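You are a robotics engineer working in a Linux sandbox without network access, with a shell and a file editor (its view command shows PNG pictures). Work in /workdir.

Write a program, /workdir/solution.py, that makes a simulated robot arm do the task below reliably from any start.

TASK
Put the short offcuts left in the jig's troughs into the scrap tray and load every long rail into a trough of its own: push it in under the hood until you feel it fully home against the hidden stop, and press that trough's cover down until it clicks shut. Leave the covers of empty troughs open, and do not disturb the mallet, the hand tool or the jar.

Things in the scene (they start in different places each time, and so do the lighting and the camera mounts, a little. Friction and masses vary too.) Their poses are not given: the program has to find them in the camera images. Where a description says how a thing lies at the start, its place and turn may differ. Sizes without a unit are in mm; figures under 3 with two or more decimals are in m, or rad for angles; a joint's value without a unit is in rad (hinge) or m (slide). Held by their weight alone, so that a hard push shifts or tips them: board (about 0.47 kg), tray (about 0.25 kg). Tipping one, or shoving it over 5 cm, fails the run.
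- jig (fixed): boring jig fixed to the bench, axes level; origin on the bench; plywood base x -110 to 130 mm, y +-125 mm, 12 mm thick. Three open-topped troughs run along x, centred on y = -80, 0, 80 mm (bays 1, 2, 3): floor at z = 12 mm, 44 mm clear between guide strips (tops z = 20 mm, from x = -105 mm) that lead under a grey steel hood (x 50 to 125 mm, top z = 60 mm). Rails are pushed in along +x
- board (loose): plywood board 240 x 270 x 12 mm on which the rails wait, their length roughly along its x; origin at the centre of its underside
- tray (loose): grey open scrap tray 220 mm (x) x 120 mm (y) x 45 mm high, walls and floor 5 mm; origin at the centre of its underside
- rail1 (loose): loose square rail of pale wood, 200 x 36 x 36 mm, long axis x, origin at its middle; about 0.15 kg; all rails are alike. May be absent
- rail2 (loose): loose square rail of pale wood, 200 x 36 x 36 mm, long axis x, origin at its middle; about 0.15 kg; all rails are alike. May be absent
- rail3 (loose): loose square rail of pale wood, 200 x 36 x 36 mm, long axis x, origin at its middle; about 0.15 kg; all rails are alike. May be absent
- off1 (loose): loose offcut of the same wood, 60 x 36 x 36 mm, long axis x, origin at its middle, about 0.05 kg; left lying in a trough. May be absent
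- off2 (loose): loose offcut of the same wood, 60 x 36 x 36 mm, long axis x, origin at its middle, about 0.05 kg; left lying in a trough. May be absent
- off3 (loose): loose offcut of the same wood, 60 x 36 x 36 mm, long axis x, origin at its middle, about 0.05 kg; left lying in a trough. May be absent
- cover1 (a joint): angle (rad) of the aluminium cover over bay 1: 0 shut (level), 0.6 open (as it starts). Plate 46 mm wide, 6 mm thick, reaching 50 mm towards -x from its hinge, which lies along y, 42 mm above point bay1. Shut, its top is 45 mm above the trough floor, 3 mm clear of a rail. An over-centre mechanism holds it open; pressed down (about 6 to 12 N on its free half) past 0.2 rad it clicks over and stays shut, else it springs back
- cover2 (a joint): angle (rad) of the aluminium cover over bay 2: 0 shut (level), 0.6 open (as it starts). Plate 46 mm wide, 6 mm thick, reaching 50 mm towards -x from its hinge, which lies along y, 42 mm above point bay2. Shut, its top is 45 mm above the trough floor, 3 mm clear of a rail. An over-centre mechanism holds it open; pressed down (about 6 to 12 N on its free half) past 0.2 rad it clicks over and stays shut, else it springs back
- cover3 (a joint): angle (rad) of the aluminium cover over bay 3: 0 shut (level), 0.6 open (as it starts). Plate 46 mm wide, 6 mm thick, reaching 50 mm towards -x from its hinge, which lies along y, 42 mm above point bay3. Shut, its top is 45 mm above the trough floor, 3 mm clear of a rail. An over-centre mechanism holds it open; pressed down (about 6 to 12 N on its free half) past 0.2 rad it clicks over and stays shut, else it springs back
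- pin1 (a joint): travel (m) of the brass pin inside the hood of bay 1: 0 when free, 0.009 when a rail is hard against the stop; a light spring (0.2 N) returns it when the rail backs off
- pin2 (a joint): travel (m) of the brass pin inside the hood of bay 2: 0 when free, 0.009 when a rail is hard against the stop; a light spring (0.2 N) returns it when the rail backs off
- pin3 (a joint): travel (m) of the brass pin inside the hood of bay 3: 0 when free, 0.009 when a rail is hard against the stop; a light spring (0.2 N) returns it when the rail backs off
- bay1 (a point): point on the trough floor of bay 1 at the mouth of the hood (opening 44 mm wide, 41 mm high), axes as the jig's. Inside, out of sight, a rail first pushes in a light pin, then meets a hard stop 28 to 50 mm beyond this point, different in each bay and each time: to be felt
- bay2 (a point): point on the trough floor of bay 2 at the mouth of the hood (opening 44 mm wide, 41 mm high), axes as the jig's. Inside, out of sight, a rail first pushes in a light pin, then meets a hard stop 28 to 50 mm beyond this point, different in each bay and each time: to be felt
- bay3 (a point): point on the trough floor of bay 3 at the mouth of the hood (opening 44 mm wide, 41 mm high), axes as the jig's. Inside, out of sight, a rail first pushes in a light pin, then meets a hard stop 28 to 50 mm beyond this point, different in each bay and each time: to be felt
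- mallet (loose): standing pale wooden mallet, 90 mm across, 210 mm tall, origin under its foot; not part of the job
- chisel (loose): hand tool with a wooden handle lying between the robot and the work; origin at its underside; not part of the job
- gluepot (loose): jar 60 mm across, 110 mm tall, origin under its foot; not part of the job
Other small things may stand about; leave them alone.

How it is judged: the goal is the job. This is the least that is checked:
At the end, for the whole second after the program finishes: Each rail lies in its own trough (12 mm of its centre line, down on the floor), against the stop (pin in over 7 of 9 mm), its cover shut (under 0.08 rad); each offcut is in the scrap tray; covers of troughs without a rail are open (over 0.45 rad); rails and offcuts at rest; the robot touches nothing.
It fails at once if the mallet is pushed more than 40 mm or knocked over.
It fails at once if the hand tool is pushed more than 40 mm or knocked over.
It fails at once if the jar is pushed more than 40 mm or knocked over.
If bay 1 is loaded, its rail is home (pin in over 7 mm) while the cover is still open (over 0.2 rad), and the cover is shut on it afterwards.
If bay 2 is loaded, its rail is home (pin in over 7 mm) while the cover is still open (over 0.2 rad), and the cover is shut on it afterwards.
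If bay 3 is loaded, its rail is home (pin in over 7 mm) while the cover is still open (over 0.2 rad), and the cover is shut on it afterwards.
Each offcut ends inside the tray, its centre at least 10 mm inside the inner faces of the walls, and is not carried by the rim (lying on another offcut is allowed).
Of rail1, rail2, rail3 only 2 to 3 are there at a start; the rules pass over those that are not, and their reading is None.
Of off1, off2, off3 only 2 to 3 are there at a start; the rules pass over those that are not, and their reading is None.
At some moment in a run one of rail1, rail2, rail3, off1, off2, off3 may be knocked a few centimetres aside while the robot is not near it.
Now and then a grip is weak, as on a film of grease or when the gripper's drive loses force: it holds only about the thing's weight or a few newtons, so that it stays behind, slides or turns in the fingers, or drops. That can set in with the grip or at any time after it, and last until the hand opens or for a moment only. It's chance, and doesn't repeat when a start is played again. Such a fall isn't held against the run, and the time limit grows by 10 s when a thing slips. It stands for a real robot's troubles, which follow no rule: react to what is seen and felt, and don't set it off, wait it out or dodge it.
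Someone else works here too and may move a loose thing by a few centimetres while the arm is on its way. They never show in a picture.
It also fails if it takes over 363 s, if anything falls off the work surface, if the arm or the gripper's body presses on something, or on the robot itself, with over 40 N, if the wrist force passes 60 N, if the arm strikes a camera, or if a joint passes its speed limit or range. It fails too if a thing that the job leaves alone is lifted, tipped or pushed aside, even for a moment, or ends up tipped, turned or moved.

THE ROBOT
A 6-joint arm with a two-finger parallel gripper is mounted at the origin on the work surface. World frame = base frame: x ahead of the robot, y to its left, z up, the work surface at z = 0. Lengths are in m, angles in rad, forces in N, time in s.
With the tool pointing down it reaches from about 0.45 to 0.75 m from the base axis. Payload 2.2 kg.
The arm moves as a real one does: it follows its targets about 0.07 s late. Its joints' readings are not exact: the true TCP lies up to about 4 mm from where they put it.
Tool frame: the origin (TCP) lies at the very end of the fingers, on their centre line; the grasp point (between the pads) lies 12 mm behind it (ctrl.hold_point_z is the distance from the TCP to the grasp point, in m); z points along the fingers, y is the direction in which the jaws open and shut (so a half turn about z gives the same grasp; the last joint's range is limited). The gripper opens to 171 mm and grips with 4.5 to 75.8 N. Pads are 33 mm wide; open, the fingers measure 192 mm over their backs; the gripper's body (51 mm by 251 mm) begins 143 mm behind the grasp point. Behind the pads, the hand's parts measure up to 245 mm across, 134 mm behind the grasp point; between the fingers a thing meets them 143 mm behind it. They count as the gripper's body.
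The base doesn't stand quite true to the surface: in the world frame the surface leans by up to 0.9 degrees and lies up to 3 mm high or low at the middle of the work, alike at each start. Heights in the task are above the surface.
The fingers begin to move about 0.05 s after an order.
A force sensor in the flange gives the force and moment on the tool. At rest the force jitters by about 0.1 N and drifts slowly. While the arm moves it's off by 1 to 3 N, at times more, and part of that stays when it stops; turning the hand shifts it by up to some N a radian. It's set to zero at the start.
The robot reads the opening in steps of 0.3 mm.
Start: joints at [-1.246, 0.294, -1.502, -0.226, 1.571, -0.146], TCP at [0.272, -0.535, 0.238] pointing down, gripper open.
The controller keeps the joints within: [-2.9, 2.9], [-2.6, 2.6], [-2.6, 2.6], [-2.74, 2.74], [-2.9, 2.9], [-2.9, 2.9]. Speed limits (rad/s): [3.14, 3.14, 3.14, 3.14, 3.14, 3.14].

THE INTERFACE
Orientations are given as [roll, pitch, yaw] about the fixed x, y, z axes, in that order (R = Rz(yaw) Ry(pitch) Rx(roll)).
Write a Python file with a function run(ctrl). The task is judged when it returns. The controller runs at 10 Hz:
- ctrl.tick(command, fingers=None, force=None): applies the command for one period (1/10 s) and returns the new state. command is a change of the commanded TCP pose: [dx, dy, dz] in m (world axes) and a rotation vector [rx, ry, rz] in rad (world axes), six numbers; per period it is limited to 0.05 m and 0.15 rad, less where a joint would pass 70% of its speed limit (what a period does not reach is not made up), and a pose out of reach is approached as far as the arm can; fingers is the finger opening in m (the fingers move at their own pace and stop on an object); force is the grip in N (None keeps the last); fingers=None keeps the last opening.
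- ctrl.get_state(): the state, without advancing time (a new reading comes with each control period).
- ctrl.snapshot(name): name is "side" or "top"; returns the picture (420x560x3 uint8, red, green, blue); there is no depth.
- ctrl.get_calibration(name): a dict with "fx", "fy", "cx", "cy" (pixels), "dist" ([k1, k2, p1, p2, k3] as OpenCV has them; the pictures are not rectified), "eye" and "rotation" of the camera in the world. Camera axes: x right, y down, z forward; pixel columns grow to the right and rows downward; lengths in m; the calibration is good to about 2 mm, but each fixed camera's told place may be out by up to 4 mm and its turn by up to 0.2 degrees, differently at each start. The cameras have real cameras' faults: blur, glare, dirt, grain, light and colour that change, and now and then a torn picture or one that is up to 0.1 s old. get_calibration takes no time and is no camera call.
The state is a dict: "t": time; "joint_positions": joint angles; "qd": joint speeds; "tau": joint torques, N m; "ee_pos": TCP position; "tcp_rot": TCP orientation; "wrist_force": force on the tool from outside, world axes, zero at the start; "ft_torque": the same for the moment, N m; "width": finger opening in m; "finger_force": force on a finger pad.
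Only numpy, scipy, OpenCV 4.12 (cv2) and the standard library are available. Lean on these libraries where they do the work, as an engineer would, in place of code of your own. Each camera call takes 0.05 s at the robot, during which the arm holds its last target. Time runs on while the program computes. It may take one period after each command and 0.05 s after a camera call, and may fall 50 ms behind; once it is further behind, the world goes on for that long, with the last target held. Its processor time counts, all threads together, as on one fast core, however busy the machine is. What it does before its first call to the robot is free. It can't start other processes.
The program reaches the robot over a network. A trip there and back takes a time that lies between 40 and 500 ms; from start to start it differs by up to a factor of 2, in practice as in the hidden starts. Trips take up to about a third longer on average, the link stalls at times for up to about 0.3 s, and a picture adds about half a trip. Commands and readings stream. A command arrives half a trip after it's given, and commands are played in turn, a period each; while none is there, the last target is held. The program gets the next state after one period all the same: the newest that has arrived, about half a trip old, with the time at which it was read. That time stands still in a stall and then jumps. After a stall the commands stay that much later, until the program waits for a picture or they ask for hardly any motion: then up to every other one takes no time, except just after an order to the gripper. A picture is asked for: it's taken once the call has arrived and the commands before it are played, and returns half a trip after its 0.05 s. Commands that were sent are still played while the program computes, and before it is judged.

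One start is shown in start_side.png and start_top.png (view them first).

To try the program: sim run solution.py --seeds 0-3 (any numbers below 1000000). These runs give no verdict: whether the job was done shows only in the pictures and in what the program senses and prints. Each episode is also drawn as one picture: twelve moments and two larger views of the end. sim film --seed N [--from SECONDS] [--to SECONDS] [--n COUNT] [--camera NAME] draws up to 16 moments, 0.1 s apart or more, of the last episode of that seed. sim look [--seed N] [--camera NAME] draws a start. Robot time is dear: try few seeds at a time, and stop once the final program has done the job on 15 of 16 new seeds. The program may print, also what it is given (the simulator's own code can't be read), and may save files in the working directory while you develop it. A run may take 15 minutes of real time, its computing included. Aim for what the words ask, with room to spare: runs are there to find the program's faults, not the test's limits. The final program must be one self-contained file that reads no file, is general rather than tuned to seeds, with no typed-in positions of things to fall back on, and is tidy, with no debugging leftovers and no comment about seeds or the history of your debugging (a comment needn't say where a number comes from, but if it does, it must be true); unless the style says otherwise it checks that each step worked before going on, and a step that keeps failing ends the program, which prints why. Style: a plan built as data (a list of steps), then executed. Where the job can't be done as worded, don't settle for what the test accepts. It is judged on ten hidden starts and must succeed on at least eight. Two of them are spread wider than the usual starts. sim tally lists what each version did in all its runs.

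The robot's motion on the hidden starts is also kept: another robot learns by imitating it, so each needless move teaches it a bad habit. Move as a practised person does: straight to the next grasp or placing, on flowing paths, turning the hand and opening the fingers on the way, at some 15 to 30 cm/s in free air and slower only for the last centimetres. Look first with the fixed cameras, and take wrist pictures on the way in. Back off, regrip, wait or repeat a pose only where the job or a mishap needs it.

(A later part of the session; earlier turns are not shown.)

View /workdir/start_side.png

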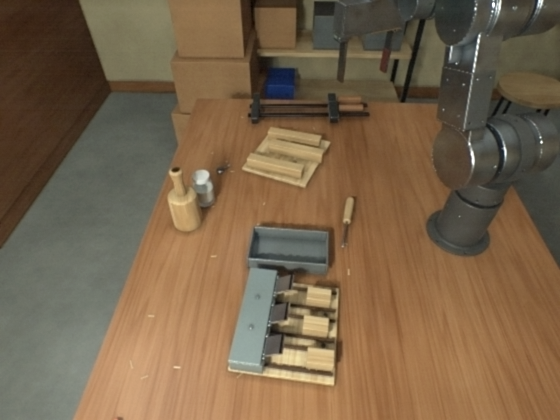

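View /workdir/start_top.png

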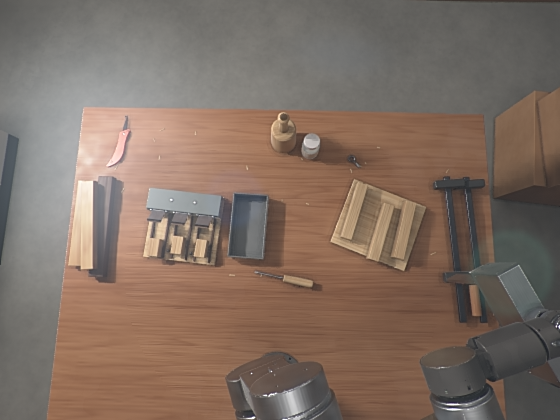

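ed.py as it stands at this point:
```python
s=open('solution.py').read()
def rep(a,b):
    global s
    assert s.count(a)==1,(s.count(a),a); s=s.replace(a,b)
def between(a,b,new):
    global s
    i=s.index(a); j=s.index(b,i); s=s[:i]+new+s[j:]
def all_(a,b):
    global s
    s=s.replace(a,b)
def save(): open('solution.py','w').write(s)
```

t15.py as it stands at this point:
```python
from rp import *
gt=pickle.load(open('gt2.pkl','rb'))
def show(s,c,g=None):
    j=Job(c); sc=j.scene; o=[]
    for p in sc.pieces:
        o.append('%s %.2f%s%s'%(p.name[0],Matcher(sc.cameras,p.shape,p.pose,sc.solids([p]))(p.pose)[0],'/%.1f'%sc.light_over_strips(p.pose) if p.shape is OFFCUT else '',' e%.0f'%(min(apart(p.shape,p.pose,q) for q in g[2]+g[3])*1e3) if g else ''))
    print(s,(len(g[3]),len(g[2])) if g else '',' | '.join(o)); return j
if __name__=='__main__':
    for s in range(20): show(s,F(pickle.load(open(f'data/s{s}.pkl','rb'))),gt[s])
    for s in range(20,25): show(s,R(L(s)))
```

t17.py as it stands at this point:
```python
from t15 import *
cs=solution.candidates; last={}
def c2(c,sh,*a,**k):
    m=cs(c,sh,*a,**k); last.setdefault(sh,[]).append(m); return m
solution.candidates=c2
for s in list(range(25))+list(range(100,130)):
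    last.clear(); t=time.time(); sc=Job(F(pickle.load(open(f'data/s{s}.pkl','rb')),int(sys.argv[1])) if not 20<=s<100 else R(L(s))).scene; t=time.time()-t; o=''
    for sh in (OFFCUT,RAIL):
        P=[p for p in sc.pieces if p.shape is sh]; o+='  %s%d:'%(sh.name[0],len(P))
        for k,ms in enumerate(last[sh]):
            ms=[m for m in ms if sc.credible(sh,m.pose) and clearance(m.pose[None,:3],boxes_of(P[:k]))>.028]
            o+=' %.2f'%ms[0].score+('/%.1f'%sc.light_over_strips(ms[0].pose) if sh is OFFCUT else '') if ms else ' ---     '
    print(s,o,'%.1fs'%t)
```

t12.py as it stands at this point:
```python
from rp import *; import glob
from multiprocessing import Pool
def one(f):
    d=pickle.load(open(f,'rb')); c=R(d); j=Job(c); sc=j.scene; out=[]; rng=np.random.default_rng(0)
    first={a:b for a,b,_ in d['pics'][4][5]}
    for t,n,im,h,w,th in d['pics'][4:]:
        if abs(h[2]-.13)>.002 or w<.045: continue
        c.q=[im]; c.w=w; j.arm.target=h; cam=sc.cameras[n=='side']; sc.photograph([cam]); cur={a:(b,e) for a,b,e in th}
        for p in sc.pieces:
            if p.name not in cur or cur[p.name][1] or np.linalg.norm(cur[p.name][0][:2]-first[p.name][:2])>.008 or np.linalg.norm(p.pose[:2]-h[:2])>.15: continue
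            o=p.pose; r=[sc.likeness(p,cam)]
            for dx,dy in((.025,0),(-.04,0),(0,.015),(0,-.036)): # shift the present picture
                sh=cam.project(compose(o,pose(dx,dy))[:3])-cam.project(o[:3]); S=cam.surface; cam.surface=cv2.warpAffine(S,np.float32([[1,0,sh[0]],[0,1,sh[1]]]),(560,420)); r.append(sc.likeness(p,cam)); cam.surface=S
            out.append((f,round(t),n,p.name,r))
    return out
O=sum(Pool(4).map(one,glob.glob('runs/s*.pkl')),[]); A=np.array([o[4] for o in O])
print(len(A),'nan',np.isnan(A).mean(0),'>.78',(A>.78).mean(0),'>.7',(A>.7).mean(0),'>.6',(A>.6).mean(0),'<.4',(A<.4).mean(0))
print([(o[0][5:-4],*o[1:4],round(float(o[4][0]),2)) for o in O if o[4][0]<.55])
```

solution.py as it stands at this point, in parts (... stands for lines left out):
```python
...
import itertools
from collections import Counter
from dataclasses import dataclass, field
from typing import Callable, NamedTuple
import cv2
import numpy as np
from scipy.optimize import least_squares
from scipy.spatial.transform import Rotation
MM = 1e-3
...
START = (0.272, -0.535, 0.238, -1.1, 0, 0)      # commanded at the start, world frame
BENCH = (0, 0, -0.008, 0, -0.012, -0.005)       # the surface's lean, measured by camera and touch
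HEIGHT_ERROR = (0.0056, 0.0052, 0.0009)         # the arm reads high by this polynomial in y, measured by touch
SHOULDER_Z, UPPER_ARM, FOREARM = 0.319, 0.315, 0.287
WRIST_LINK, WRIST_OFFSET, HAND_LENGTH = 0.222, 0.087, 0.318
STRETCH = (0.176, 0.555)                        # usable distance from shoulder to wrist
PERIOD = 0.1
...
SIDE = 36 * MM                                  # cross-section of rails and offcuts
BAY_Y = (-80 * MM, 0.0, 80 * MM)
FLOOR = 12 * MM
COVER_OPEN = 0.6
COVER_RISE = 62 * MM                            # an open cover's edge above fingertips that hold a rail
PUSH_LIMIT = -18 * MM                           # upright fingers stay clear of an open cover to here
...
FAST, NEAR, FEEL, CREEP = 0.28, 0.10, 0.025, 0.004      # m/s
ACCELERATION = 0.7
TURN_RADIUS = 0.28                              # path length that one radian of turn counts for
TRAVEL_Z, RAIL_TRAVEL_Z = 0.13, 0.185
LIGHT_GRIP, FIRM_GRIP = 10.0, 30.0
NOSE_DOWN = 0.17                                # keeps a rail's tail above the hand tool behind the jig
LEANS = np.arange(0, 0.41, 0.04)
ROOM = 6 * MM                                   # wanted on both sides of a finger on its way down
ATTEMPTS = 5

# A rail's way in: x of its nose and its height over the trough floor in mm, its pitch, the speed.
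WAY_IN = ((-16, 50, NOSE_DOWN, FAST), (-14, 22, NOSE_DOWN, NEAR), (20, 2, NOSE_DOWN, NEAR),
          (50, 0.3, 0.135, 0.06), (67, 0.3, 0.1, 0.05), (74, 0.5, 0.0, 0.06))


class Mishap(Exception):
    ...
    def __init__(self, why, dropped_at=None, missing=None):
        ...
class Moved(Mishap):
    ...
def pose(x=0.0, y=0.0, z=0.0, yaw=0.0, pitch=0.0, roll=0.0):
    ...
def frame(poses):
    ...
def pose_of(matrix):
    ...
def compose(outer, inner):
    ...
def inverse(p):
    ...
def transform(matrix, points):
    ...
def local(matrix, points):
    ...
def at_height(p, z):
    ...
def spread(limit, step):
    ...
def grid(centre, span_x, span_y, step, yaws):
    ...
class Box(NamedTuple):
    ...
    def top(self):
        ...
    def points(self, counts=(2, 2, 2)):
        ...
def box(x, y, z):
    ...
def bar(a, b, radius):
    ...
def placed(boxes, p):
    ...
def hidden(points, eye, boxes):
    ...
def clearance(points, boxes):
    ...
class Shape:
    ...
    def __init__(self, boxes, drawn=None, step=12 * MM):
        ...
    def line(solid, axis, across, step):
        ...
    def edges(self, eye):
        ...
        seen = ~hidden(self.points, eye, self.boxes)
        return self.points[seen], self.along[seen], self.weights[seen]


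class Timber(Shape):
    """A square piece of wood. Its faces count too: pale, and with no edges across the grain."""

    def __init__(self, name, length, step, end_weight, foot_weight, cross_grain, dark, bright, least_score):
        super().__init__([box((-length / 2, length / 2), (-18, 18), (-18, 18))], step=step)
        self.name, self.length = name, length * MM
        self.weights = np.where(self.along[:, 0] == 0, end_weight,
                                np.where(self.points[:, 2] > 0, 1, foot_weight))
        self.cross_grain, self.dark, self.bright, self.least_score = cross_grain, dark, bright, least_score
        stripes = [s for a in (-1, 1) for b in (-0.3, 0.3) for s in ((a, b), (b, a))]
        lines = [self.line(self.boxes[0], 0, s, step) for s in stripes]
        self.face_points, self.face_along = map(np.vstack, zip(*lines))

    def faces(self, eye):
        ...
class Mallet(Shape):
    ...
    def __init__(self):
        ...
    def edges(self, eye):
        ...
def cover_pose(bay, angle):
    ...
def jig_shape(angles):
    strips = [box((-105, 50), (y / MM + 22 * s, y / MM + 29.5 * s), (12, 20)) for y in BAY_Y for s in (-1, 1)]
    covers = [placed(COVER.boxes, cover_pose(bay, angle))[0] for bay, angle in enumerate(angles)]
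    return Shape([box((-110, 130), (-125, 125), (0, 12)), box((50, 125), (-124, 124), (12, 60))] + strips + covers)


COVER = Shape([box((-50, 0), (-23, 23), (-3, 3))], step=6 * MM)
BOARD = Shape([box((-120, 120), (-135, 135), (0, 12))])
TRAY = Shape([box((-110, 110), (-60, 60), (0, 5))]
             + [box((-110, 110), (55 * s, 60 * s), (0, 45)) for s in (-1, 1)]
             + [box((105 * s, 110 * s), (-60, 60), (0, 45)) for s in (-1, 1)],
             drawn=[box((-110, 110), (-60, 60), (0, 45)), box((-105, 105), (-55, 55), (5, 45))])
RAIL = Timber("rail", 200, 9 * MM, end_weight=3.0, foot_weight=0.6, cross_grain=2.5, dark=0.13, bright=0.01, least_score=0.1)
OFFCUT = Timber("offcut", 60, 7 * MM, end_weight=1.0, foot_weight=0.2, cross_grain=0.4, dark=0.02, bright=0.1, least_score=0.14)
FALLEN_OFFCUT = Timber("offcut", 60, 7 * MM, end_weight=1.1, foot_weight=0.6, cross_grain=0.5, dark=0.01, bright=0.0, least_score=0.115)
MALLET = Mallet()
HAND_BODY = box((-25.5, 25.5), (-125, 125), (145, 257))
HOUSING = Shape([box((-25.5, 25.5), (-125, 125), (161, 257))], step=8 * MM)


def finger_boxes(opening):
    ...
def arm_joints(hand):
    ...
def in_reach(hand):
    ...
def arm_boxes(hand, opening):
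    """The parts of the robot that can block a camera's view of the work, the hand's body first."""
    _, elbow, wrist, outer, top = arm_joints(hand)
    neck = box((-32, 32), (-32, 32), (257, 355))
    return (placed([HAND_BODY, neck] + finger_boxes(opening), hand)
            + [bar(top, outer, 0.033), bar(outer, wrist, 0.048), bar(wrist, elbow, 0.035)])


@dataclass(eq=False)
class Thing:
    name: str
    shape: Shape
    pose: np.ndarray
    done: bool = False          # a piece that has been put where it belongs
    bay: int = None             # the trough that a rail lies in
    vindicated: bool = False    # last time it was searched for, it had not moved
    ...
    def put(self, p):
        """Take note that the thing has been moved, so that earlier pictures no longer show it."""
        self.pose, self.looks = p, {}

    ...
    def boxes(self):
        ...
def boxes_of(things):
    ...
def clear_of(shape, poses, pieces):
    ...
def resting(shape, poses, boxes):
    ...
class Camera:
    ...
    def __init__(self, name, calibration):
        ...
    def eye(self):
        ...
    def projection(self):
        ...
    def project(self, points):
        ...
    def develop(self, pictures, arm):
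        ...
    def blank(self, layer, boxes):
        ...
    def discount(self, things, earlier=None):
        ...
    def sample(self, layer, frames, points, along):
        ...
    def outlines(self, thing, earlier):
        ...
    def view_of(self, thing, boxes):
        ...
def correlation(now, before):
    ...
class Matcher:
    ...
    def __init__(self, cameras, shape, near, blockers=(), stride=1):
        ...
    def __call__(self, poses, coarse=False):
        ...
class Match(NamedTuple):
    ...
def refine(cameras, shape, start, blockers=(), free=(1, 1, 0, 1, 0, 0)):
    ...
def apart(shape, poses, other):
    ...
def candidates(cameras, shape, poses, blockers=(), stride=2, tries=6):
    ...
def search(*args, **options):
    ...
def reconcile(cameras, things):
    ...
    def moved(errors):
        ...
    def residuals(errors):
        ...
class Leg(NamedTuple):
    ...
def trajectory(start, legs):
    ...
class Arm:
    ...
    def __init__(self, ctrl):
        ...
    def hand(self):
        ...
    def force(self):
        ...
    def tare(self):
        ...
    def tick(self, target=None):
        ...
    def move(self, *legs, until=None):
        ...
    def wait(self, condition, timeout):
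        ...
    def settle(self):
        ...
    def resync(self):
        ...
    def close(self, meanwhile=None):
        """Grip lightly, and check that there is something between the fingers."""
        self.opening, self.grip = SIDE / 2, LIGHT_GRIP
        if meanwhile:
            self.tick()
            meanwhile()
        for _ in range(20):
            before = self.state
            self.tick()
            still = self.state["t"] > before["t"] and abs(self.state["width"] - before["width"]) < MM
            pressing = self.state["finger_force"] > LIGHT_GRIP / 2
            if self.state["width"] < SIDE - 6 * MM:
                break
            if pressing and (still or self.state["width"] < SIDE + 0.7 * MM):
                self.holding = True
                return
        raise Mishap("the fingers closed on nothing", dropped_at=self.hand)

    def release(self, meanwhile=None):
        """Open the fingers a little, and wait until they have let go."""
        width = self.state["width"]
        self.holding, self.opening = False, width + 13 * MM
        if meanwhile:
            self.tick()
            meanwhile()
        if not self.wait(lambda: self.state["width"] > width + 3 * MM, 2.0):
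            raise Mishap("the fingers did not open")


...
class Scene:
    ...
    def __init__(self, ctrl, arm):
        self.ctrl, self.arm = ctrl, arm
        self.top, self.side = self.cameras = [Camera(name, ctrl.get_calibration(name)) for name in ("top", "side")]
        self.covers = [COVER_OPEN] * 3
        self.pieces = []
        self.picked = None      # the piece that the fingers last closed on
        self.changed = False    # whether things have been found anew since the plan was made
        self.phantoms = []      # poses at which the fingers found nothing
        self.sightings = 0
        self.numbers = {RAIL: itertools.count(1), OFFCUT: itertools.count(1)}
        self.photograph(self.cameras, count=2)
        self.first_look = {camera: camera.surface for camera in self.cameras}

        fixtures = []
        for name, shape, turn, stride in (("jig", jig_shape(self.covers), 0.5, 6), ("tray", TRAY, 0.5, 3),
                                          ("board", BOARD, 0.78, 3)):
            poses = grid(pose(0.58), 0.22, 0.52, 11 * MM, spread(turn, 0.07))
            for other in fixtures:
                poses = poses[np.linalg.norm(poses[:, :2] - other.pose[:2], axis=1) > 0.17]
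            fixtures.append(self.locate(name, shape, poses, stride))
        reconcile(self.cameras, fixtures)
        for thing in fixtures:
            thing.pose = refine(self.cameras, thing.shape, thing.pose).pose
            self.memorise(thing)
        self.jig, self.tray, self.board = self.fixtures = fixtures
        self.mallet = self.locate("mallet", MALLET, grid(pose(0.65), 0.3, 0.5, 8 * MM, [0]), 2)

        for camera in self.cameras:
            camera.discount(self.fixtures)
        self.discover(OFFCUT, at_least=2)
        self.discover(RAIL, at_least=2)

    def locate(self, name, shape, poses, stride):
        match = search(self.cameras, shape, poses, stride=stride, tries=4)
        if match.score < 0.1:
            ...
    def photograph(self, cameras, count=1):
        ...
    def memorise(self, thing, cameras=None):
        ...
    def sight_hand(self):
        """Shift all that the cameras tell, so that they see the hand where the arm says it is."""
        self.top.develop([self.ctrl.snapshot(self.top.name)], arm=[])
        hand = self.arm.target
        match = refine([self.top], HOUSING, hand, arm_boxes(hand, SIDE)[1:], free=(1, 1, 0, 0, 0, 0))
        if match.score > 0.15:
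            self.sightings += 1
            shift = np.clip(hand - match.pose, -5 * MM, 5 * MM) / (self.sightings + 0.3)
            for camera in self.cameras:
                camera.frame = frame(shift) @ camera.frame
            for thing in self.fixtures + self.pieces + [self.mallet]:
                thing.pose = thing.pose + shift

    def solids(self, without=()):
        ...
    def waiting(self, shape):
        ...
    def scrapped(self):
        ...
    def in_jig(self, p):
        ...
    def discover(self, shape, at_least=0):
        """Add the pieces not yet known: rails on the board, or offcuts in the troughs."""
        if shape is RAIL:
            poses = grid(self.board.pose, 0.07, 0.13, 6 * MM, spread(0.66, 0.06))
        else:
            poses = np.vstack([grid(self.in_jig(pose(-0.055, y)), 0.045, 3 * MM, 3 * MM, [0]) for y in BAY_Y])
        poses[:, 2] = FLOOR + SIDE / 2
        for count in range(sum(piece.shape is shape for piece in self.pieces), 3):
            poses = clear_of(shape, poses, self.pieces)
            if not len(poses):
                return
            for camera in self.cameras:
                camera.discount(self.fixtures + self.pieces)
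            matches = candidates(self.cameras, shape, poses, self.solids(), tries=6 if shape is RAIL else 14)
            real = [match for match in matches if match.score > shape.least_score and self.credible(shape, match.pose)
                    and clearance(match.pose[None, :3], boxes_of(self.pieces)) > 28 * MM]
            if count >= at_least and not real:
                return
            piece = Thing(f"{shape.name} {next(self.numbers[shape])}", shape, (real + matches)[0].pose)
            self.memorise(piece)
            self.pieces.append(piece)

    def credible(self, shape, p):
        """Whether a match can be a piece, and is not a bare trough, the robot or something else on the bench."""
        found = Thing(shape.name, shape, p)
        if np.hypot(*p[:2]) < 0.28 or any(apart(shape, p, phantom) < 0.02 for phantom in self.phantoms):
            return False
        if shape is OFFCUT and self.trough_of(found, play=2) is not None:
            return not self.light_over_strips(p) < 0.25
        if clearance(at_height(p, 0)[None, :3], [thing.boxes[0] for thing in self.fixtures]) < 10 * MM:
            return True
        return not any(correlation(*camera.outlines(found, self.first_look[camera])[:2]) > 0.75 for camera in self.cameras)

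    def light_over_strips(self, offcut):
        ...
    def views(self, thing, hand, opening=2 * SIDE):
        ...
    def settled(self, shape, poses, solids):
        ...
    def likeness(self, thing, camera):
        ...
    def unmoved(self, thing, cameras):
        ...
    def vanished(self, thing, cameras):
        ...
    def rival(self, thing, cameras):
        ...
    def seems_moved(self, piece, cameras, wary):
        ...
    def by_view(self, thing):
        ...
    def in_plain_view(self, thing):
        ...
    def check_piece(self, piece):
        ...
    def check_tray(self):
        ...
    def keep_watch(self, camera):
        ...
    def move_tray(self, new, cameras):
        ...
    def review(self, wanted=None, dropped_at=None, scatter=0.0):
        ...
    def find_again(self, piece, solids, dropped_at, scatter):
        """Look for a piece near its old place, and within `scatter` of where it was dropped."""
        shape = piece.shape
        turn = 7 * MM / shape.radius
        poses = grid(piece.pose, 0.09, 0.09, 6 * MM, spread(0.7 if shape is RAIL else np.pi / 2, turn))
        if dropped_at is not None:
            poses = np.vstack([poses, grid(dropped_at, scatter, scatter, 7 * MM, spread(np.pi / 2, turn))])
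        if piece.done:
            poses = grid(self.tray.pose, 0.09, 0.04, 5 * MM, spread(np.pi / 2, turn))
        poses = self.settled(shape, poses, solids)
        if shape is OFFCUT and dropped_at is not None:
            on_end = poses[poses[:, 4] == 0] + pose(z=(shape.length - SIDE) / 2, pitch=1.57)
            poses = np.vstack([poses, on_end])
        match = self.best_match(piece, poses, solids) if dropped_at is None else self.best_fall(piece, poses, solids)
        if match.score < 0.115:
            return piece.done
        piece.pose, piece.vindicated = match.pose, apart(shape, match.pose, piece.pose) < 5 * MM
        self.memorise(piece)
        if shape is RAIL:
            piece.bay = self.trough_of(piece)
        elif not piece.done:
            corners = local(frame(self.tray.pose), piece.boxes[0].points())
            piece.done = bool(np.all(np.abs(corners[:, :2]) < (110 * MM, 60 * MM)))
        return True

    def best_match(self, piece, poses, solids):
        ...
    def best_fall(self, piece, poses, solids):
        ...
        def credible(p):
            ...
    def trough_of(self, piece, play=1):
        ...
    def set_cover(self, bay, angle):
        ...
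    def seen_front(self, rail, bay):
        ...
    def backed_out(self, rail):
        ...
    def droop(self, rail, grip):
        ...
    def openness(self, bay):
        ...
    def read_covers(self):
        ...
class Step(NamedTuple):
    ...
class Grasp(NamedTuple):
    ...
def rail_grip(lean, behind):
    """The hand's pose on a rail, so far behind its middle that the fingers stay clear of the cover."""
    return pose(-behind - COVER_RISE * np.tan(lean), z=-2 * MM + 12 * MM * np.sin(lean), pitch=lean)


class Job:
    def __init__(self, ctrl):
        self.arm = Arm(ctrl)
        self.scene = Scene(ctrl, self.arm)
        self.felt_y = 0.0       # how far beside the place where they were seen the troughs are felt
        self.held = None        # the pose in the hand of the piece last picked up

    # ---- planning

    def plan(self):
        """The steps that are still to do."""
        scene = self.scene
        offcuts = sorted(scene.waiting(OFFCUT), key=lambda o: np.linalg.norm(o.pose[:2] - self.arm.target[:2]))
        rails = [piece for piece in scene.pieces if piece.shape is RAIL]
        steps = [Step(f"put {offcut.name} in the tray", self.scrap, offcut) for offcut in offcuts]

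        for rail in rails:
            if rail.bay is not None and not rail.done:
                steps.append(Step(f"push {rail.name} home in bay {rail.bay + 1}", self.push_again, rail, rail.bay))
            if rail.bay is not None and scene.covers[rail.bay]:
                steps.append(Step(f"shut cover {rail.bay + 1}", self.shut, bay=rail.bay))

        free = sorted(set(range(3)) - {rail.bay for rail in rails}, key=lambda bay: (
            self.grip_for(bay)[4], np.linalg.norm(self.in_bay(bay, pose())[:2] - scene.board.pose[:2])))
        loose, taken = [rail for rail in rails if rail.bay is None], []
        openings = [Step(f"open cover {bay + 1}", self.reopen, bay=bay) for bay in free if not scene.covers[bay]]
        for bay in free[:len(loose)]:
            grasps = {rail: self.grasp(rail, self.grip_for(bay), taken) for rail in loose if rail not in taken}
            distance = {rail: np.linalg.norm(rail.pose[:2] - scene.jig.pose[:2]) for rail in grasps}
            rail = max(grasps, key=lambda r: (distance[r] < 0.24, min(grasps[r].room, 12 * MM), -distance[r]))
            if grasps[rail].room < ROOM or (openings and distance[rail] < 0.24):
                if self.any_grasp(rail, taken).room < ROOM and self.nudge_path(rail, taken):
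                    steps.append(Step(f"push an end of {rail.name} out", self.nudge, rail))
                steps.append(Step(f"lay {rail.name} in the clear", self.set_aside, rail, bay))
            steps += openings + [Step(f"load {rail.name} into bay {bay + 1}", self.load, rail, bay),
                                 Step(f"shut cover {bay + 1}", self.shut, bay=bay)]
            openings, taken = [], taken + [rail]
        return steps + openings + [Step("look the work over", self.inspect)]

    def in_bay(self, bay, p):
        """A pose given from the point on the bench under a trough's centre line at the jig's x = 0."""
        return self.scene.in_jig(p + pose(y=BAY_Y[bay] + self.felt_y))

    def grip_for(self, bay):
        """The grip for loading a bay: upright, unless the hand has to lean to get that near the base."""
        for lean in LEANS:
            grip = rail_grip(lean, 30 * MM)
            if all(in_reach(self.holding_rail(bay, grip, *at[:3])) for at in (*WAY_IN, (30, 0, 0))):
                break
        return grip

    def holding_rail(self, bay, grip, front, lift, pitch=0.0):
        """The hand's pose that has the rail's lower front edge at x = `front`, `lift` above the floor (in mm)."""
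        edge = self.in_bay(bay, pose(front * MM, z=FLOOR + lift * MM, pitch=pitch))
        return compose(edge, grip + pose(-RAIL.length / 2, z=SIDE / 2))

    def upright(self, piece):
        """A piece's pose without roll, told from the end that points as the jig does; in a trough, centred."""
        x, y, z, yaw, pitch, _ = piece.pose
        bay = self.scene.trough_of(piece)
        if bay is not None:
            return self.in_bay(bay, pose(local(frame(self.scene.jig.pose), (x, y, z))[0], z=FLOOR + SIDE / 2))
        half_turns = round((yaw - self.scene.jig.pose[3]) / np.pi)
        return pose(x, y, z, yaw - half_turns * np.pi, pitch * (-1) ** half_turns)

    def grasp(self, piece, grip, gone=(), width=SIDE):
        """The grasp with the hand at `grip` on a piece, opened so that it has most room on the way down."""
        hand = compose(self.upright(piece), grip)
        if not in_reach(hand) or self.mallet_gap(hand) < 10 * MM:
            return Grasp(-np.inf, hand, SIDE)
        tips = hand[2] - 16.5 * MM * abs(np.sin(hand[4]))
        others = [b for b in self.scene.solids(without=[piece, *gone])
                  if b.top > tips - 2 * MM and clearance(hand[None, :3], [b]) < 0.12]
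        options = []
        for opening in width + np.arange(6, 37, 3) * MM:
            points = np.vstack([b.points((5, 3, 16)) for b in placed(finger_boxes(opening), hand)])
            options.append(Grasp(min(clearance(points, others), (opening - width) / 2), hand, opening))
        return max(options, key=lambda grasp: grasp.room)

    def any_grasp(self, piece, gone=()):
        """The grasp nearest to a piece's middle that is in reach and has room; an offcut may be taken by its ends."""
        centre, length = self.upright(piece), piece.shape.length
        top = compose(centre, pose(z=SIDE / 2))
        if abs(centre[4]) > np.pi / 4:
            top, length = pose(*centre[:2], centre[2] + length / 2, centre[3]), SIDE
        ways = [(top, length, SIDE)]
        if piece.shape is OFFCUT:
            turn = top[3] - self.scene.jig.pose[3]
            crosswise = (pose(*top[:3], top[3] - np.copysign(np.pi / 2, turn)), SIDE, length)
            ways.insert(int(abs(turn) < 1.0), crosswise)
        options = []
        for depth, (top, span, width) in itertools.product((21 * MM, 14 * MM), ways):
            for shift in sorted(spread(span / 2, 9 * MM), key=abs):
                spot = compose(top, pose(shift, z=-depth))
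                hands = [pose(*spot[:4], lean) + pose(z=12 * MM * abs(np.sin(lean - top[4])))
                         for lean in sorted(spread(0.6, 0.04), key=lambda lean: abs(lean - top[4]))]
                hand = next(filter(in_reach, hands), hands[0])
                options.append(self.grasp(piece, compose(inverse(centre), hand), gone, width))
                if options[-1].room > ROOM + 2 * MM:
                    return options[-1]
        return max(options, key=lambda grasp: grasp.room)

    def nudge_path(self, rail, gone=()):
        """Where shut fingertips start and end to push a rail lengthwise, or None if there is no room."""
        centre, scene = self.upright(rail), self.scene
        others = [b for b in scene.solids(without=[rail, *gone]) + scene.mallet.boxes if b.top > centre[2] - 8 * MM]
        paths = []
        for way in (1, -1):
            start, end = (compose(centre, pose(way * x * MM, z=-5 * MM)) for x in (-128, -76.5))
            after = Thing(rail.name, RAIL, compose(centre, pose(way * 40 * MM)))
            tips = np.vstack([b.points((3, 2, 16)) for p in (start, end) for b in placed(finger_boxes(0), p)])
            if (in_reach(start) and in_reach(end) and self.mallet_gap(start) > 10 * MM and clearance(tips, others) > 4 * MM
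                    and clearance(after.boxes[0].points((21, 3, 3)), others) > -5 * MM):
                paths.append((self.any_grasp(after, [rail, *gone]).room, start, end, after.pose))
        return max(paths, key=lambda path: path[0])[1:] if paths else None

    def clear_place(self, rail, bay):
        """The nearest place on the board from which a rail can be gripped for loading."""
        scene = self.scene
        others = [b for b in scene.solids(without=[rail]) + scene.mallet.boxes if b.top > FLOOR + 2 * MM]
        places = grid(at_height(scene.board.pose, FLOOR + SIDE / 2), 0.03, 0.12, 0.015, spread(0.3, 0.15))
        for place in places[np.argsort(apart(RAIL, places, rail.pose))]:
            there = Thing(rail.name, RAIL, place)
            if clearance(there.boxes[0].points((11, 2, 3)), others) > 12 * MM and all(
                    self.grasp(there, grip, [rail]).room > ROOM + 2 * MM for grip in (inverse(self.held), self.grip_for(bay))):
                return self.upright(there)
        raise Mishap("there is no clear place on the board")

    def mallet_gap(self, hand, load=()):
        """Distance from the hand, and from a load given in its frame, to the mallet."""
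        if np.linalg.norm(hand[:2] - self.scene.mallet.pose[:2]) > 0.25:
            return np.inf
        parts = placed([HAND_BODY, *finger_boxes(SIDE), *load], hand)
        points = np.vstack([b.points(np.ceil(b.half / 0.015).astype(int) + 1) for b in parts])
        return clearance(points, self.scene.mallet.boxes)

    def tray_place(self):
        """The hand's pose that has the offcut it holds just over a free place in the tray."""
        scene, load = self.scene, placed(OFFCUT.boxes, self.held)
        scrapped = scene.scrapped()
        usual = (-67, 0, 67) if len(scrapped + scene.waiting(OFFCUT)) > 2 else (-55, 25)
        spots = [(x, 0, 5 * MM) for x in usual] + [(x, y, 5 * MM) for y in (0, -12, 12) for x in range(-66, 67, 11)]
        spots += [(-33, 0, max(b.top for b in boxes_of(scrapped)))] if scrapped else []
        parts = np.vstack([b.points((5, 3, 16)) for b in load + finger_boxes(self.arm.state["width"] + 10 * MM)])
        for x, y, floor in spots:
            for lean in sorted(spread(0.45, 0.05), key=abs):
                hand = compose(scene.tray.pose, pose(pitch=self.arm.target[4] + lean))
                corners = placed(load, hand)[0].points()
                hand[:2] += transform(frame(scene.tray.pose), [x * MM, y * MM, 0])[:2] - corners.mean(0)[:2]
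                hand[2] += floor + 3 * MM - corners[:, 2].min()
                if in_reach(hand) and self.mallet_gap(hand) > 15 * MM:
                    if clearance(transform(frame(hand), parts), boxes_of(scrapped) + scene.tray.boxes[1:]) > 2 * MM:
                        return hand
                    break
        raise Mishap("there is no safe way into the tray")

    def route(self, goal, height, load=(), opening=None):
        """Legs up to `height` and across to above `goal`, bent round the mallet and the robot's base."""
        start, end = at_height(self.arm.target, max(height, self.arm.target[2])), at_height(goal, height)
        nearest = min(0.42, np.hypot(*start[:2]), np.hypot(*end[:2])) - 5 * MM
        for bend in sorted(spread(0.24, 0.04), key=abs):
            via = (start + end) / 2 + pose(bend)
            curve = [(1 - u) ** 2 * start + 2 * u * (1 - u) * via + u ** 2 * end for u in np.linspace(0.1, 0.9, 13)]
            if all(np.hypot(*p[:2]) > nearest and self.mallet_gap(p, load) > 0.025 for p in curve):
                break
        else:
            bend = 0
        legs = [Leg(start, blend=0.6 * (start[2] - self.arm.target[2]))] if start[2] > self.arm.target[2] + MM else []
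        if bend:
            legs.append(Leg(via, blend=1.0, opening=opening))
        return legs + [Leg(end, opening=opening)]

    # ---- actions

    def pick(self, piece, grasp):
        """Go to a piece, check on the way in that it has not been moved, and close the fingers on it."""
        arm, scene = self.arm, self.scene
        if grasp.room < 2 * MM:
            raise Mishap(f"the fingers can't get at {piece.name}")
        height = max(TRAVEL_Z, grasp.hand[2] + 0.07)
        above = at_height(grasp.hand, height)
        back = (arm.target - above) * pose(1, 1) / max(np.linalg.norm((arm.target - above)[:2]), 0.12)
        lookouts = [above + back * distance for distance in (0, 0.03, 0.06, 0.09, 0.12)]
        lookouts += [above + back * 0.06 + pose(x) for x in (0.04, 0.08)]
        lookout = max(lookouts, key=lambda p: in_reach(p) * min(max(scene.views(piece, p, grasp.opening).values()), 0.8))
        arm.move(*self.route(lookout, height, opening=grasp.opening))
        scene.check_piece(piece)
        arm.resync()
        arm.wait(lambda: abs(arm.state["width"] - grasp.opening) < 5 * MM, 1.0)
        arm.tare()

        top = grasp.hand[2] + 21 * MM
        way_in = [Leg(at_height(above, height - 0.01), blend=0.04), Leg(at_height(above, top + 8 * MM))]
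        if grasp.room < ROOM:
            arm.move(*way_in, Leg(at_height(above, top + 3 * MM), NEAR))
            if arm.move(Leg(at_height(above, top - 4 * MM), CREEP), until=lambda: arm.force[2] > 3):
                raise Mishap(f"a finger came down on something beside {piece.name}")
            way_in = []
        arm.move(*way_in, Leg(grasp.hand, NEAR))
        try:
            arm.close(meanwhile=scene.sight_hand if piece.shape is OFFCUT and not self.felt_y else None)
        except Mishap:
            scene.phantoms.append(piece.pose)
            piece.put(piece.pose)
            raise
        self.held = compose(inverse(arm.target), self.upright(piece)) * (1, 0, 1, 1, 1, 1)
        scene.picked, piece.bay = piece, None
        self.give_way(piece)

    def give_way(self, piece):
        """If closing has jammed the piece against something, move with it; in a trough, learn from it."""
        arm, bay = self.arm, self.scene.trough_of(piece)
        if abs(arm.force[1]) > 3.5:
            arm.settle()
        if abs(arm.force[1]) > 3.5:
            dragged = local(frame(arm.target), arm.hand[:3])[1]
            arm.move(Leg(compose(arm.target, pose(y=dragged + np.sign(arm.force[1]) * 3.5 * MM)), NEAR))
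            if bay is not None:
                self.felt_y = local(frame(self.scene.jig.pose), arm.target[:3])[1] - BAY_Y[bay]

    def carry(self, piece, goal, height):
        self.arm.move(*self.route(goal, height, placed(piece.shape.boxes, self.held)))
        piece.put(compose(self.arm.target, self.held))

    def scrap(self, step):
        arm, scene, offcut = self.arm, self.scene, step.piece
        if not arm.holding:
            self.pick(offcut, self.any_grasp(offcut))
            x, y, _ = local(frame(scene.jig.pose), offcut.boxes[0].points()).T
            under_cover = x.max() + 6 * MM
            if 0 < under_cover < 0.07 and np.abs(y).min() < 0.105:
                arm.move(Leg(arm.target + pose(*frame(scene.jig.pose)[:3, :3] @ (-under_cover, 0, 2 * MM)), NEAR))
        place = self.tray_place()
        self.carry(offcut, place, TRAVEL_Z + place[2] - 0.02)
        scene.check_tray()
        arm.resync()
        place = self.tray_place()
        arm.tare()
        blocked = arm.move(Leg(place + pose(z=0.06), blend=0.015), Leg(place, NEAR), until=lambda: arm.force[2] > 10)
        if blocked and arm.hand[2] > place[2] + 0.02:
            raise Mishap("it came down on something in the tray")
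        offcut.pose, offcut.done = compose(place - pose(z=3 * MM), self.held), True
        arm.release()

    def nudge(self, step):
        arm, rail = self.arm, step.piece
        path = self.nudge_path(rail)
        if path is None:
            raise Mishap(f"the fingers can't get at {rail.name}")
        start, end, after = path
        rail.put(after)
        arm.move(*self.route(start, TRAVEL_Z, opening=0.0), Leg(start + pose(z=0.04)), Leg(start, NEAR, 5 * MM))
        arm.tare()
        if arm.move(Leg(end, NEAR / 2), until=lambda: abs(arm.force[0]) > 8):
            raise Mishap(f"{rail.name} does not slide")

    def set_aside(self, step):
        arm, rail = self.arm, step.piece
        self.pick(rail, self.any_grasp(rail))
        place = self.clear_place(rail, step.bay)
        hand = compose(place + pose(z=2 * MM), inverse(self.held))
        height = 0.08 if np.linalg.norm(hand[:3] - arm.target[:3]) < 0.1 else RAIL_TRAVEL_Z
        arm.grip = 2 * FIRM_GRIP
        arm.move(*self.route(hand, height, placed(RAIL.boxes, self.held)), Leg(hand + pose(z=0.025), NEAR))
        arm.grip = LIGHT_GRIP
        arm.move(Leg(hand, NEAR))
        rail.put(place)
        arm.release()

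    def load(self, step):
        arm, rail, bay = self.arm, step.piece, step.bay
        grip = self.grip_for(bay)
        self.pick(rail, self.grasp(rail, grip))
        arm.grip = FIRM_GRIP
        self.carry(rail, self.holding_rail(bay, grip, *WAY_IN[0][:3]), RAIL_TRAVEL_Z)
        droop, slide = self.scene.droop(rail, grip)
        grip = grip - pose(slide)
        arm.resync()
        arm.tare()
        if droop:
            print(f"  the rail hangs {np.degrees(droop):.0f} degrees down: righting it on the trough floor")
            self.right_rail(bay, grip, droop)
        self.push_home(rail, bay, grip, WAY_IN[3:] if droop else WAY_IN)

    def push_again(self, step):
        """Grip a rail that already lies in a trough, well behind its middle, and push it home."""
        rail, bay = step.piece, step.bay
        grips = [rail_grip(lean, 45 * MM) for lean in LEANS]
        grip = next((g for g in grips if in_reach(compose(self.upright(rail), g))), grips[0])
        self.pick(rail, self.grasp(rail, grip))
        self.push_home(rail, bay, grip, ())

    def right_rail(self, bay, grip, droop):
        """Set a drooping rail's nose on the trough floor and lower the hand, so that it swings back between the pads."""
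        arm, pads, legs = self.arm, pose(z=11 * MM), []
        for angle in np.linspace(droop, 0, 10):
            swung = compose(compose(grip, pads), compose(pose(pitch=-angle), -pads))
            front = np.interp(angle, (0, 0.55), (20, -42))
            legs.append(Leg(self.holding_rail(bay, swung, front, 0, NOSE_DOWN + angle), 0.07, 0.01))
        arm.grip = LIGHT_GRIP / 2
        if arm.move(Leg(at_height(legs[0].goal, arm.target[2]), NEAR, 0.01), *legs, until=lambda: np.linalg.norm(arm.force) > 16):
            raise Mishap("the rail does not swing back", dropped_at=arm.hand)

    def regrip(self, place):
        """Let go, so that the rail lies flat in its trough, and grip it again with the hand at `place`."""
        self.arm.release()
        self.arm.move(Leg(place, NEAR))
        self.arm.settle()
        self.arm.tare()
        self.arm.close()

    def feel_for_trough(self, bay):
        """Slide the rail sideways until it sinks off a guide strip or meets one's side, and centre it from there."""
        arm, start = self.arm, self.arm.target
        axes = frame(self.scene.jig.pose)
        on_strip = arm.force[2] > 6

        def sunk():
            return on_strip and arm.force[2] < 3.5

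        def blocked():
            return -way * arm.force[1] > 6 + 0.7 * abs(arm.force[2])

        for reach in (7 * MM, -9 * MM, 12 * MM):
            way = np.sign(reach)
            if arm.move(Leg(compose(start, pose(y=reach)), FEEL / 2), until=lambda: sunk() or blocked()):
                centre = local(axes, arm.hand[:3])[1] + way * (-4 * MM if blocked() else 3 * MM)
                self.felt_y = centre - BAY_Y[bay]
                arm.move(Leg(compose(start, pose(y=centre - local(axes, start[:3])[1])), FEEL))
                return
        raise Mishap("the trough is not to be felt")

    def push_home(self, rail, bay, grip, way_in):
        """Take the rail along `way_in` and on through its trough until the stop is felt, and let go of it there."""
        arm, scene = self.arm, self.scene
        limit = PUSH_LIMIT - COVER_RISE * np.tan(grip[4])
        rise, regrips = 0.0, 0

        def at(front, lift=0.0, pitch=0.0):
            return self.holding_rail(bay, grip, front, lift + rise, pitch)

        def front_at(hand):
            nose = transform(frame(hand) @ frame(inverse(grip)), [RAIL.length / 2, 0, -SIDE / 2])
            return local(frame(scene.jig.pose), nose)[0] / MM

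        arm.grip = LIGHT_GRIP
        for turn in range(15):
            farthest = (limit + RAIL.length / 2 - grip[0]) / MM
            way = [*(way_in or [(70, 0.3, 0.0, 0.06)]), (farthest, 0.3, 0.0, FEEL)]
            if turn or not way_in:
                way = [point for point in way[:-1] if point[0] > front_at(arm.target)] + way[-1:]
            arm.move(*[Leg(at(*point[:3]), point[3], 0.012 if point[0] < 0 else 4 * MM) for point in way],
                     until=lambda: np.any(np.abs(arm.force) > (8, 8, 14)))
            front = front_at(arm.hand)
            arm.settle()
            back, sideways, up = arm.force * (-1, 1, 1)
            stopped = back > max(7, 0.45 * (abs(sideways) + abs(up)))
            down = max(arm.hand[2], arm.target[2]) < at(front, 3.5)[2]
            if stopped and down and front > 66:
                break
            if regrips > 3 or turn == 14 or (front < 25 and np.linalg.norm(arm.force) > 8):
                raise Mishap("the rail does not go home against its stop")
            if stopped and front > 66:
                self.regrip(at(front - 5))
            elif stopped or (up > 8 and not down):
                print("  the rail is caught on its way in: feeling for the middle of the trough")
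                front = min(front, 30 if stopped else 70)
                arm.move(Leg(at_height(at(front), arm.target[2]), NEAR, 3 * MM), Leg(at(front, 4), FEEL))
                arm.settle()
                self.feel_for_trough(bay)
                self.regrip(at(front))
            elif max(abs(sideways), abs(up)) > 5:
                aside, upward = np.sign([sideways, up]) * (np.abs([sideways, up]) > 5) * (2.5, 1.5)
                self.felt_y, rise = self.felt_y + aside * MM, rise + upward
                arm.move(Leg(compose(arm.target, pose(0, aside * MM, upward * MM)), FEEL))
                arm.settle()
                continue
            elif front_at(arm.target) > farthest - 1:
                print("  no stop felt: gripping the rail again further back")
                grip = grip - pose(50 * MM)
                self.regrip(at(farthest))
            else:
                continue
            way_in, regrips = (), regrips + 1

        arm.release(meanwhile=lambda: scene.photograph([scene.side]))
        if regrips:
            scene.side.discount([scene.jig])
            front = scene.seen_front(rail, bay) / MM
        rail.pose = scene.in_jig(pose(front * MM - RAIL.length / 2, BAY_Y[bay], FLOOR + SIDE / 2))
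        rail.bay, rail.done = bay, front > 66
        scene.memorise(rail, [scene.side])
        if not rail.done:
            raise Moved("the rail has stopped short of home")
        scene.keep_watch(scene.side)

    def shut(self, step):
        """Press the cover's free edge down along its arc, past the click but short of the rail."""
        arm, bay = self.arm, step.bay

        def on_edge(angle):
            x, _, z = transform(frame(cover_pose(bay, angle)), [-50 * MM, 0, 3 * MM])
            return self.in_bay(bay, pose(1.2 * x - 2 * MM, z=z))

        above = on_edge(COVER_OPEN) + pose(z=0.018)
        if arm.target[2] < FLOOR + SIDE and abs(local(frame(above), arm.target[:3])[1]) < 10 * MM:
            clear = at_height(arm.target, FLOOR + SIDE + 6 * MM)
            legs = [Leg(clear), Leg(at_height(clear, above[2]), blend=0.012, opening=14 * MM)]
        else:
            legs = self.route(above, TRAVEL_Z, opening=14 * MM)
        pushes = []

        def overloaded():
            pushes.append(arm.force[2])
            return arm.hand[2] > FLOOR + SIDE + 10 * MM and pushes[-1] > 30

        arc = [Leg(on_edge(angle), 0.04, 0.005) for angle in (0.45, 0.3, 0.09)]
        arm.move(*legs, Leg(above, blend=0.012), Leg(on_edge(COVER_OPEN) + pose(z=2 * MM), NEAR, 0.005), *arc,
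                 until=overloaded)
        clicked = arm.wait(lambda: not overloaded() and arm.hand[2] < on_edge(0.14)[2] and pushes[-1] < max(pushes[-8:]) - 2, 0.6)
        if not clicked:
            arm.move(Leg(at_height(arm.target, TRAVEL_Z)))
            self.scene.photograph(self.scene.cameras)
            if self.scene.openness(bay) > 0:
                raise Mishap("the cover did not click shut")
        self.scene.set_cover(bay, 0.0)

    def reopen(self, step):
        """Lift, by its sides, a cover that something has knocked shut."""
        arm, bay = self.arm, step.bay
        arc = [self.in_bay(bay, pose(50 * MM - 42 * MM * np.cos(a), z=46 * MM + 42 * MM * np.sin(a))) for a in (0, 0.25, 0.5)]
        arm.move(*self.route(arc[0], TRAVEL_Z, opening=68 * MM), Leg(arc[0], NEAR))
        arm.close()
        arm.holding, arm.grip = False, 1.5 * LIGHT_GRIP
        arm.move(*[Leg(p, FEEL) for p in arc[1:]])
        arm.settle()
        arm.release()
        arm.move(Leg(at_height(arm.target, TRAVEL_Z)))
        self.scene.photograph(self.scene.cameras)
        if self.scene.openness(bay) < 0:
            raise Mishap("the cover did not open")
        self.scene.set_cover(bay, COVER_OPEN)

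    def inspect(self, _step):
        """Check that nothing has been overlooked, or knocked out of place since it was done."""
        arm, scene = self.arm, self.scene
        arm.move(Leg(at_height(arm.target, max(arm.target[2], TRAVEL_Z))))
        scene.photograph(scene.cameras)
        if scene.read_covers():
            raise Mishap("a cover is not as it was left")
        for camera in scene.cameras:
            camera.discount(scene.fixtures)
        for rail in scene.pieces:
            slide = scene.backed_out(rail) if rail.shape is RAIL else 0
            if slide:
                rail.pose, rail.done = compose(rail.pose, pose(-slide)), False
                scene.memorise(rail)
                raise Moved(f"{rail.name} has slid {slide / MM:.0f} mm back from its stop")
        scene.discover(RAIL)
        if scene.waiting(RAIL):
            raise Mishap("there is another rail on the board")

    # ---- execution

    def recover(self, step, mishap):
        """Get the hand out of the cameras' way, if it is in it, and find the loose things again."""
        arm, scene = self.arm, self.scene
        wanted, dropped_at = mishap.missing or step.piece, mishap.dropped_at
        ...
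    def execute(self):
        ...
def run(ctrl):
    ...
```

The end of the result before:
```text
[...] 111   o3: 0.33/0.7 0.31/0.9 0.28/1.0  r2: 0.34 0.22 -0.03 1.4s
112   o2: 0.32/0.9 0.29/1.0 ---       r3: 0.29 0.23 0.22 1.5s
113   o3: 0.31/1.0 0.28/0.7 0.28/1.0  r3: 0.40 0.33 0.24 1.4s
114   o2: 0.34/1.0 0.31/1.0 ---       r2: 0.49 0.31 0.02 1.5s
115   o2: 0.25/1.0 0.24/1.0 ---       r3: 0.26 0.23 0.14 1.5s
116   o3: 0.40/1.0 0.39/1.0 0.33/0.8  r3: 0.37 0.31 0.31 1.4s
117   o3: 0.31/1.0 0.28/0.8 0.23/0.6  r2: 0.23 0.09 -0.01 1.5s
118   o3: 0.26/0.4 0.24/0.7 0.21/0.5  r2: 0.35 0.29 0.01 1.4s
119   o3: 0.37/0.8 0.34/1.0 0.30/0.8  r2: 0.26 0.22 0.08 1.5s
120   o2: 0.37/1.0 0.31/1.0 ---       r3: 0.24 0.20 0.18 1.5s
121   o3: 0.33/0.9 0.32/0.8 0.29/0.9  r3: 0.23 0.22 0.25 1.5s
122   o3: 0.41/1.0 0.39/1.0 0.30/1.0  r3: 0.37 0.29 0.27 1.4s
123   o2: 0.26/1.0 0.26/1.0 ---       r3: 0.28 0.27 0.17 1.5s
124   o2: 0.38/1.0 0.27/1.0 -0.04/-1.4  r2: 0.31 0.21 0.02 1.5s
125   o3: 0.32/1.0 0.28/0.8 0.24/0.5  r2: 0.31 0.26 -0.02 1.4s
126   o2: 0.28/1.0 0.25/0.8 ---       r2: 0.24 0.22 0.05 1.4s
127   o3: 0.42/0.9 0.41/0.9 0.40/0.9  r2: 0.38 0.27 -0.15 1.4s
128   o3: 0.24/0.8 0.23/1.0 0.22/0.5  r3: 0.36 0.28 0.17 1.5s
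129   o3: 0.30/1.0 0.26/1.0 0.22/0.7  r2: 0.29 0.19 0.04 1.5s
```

```bash
cd /workdir && python3 - <<'P'
from ed import *
between("            real = [match for match","            if count >= at_least",'''            real = [match for match in matches if match.score > shape.least_score and self.credible(shape, match.pose)
                    and clearance(match.pose[None, :3], boxes_of(self.pieces)) > 28 * MM
                    and (shape is RAIL or self.light_over_strips(match.pose) > PALE)]
''')
rep("light_over_strips(p) < 0.25","light_over_strips(p) < PALE")
rep("ATTEMPTS = 5\n","PALE = 0.25                                     # local brightness that tells wood from a dark guide strip\nATTEMPTS = 5\n")
rep('''    def credible(self, shape, p):''','''    def dismiss(self, piece):
        """Forget a piece that the fingers missed although its place looks as it always has; says whether it did."""
        if piece is None or not self.found_empty(piece.shape, piece.pose):
            return False
        if piece.moved or not self.unmoved(piece, self.cameras):
            piece.put(piece.pose)
            return False
        print(f"  {piece.name} was never there")
        self.pieces.remove(piece)
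        self.discover(piece.shape, at_least=2)
        return True

    def found_empty(self, shape, p):
        return any(apart(shape, p, empty) < 0.02 for empty in self.empty_places)

    def credible(self, shape, p):''')
rep("any(apart(shape, p, phantom) < 0.02 for phantom in self.phantoms)","self.found_empty(shape, p)")
rep("self.phantoms = []      # poses","self.empty_places = []  # poses")
rep('''            scene.phantoms.append(piece.pose)
            piece.put(piece.pose)
''','''            scene.empty_places.append(piece.pose)
''')
rep("    vindicated: bool","    moved: bool = False         # it has left the place where it was first seen\n    vindicated: bool")
rep("self.pose, self.looks = p, {}","self.pose, self.looks, self.moved = p, {}, True")
rep('''        if match.score < 0.115:
            return piece.done
        piece.pose, piece.vindicated = match.pose, apart(shape, match.pose, piece.pose) < 5 * MM
''','''        stayed = apart(shape, match.pose, piece.pose) < 5 * MM
        if match.score < (0.06 if stayed else 0.115):
            return piece.done
        piece.pose, piece.vindicated, piece.moved = match.pose, stayed, piece.moved or not stayed
''')
rep("cross_grain, dark, bright, least_score):","cross_grain, dark, bright):")
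rep("self.bright, self.least_score = cross_grain, dark, bright, least_score","self.bright = cross_grain, dark, bright")
for v in ("0.1)","0.14)","0.115)"): rep(", least_score="+v,")")
rep("match.score > shape.least_score","match.score > least_score")
rep('''            poses = grid(self.board.pose, 0.07''','''            tries, least_score = 6, 0.1 if self.waiting(RAIL) or at_least else 0.08
            poses = grid(self.board.pose, 0.07''')
rep('''            poses = np.vstack([grid(self.in_jig(pose(-0.055''','''            tries, least_score = 14, 0.14
            poses = np.vstack([grid(self.in_jig(pose(-0.055''')
rep("tries=6 if shape is RAIL else 14)","tries=tries)")
rep('''        for camera in self.cameras:
            camera.discount(self.fixtures)
        self.discover(OFFCUT''','''        self.discover(OFFCUT''')
between('''            still = self.state["t"] > before["t"] and abs''',"    def release",'''            width, pressing = self.state["width"], self.state["finger_force"] > LIGHT_GRIP / 2
            still = self.state["t"] > before["t"] and abs(width - before["width"]) < MM
            if width < SIDE - 6 * MM:
                raise Mishap("the fingers closed on nothing")
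            if sum((pressing, still, width < SIDE + 0.7 * MM)) >= 2:
                break
        self.holding = True

''')
between('''        scene.discover(RAIL)
        if scene.waiting''',"    # ---- execution",'''        for shape in (OFFCUT, RAIL):
            scene.discover(shape)
            if scene.waiting(shape):
                raise Mishap(f"there is another {shape.name}")

''')
save()
P
cat > t18.py <<'P'
# replay the final look of saved runs: what does discover() see there?
from t15 import *
cs=solution.candidates; last={}
def c2(c,sh,*a,**k):
    m=cs(c,sh,*a,**k); last[sh]=m; return m
solution.candidates=c2
import glob
for f in sorted(glob.glob('runs/s*.pkl')):
    d=pickle.load(open(f,'rb'))
    if 'done' not in d['msgs'][-1][1]: continue
    c=R(d); j=Job(c); sc=j.scene; P=d['pics'][-2:]; th=P[0][5]
    for cam,fr in zip(sc.cameras,d['frames']): cam.frame=fr
    for t,(n,p,_) in zip(sc.fixtures,th): t.pose=p
    al=[Thing(n,RAIL if n[0]=='r' else OFFCUT,p,True) for n,p,_ in th[4:]]
    c.q=[p[2] for p in P]; j.arm.target=P[0][3]; c.w=P[0][4]; sc.photograph(sc.cameras); o=''
    for sh in (OFFCUT,RAIL):
        sc.pieces=[p for p in al if p.shape is not sh]+[p for p in al if p.shape is sh][:2]; last.clear(); sc.discover(sh)
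        o+=' %s %d %s'%(sh.name,len(sc.waiting(sh)),'%.2f'%last[sh][0].score if sh in last else '')
    print(f,o, 'weak ticks',sum(.0345<s['width']<.0365 and s['finger_force']<4 for s,*_ in d['log']))
P
python3 t18.py; python3 t17.py 1 | awk '{printf "%s %s", $1,$2; for(i=3;i<=NF;i++) if($i~/^r/) printf "%s  ",$i}'
```

```text
runs/s0.pkl  offcut 0  rail 0 0.01 weak ticks 0
runs/s1.pkl  offcut 0 0.09 rail 0 0.00 weak ticks 2
runs/s10.pkl  offcut 0  rail 0 -0.04 weak ticks 1
runs/s11.pkl  offcut 0  rail 0 -0.09 weak ticks 5
runs/s12.pkl  offcut 0  rail 0 -0.04 weak ticks 3
runs/s13.pkl  offcut 0 0.17 rail 0 -0.03 weak ticks 1
runs/s14.pkl  offcut 0  rail 0 -0.02 weak ticks 2
runs/s17.pkl  offcut 0  rail 0 0.03 weak ticks 3
runs/s2.pkl  offcut 0 0.15 rail 0 0.03 weak ticks 0
runs/s21.pkl  offcut 0  rail 0 -0.00 weak ticks 1
runs/s22.pkl  offcut 0 0.09 rail 0 -0.05 weak ticks 1
runs/s23.pkl  offcut 0  rail 0 -0.01 weak ticks 0
runs/s3.pkl  offcut 0  rail 0 -0.07 weak ticks 2
runs/s4.pkl  offcut 0  rail 0 -0.02 weak ticks 2
runs/s5.pkl  offcut 0 0.08 rail 0 0.02 weak ticks 1
runs/s6.pkl  offcut 0  rail 0 0.03 weak ticks 3
runs/s7.pkl  offcut 0  rail 0 -0.03 weak ticks 2
runs/s8.pkl  offcut 0  rail 0 -0.02 weak ticks 3
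runs/s9.pkl  offcut 0  rail 0 0.07 weak ticks 3
0 o3:r3:  1 o2:r2:  2 o2:r2:  3 o2:r3:  4 o2:r3:  5 o2:r2:  6 o3:r3:  7 o3:r3:  8 o2:r3:  9 o2:r3:  10 o3:r3:  11 o2:r3:  12 o3:r3:  13 o2:r2:  14 o3:r3:  15 o2:r3:  16 o3:r2:  17 o3:r3:  18 o3:r3:  19 o2:r3:  20 o3:r3:  21 o3:r3:  22 o2:r2:  23 o3:r3:  24 o2:r3:  100 o2:r3:  101 o2:r2:  102 o2:r2:  103 o2:r3:  104 o3:r2:  105 o3:r2:  106 o3:r2:  107 o3:r2:  108 o2:r3:  109 o2:r3:  110 o2:r3:  111 o3:r2:  112 o2:r3:  113 o3:r3:  114 o2:r2:  115 o2:r3:  116 o3:r3:  117 o3:r2:  118 o3:r2:  119 o3:r2:  120 o2:r3:  121 o3:r3:  122 o3:r3:  123 o2:r3:  124 o2:r2:  125 o3:r2:  126 o2:r2:  127 o3:r2:  128 o3:r3:  129 o3:r2:
```

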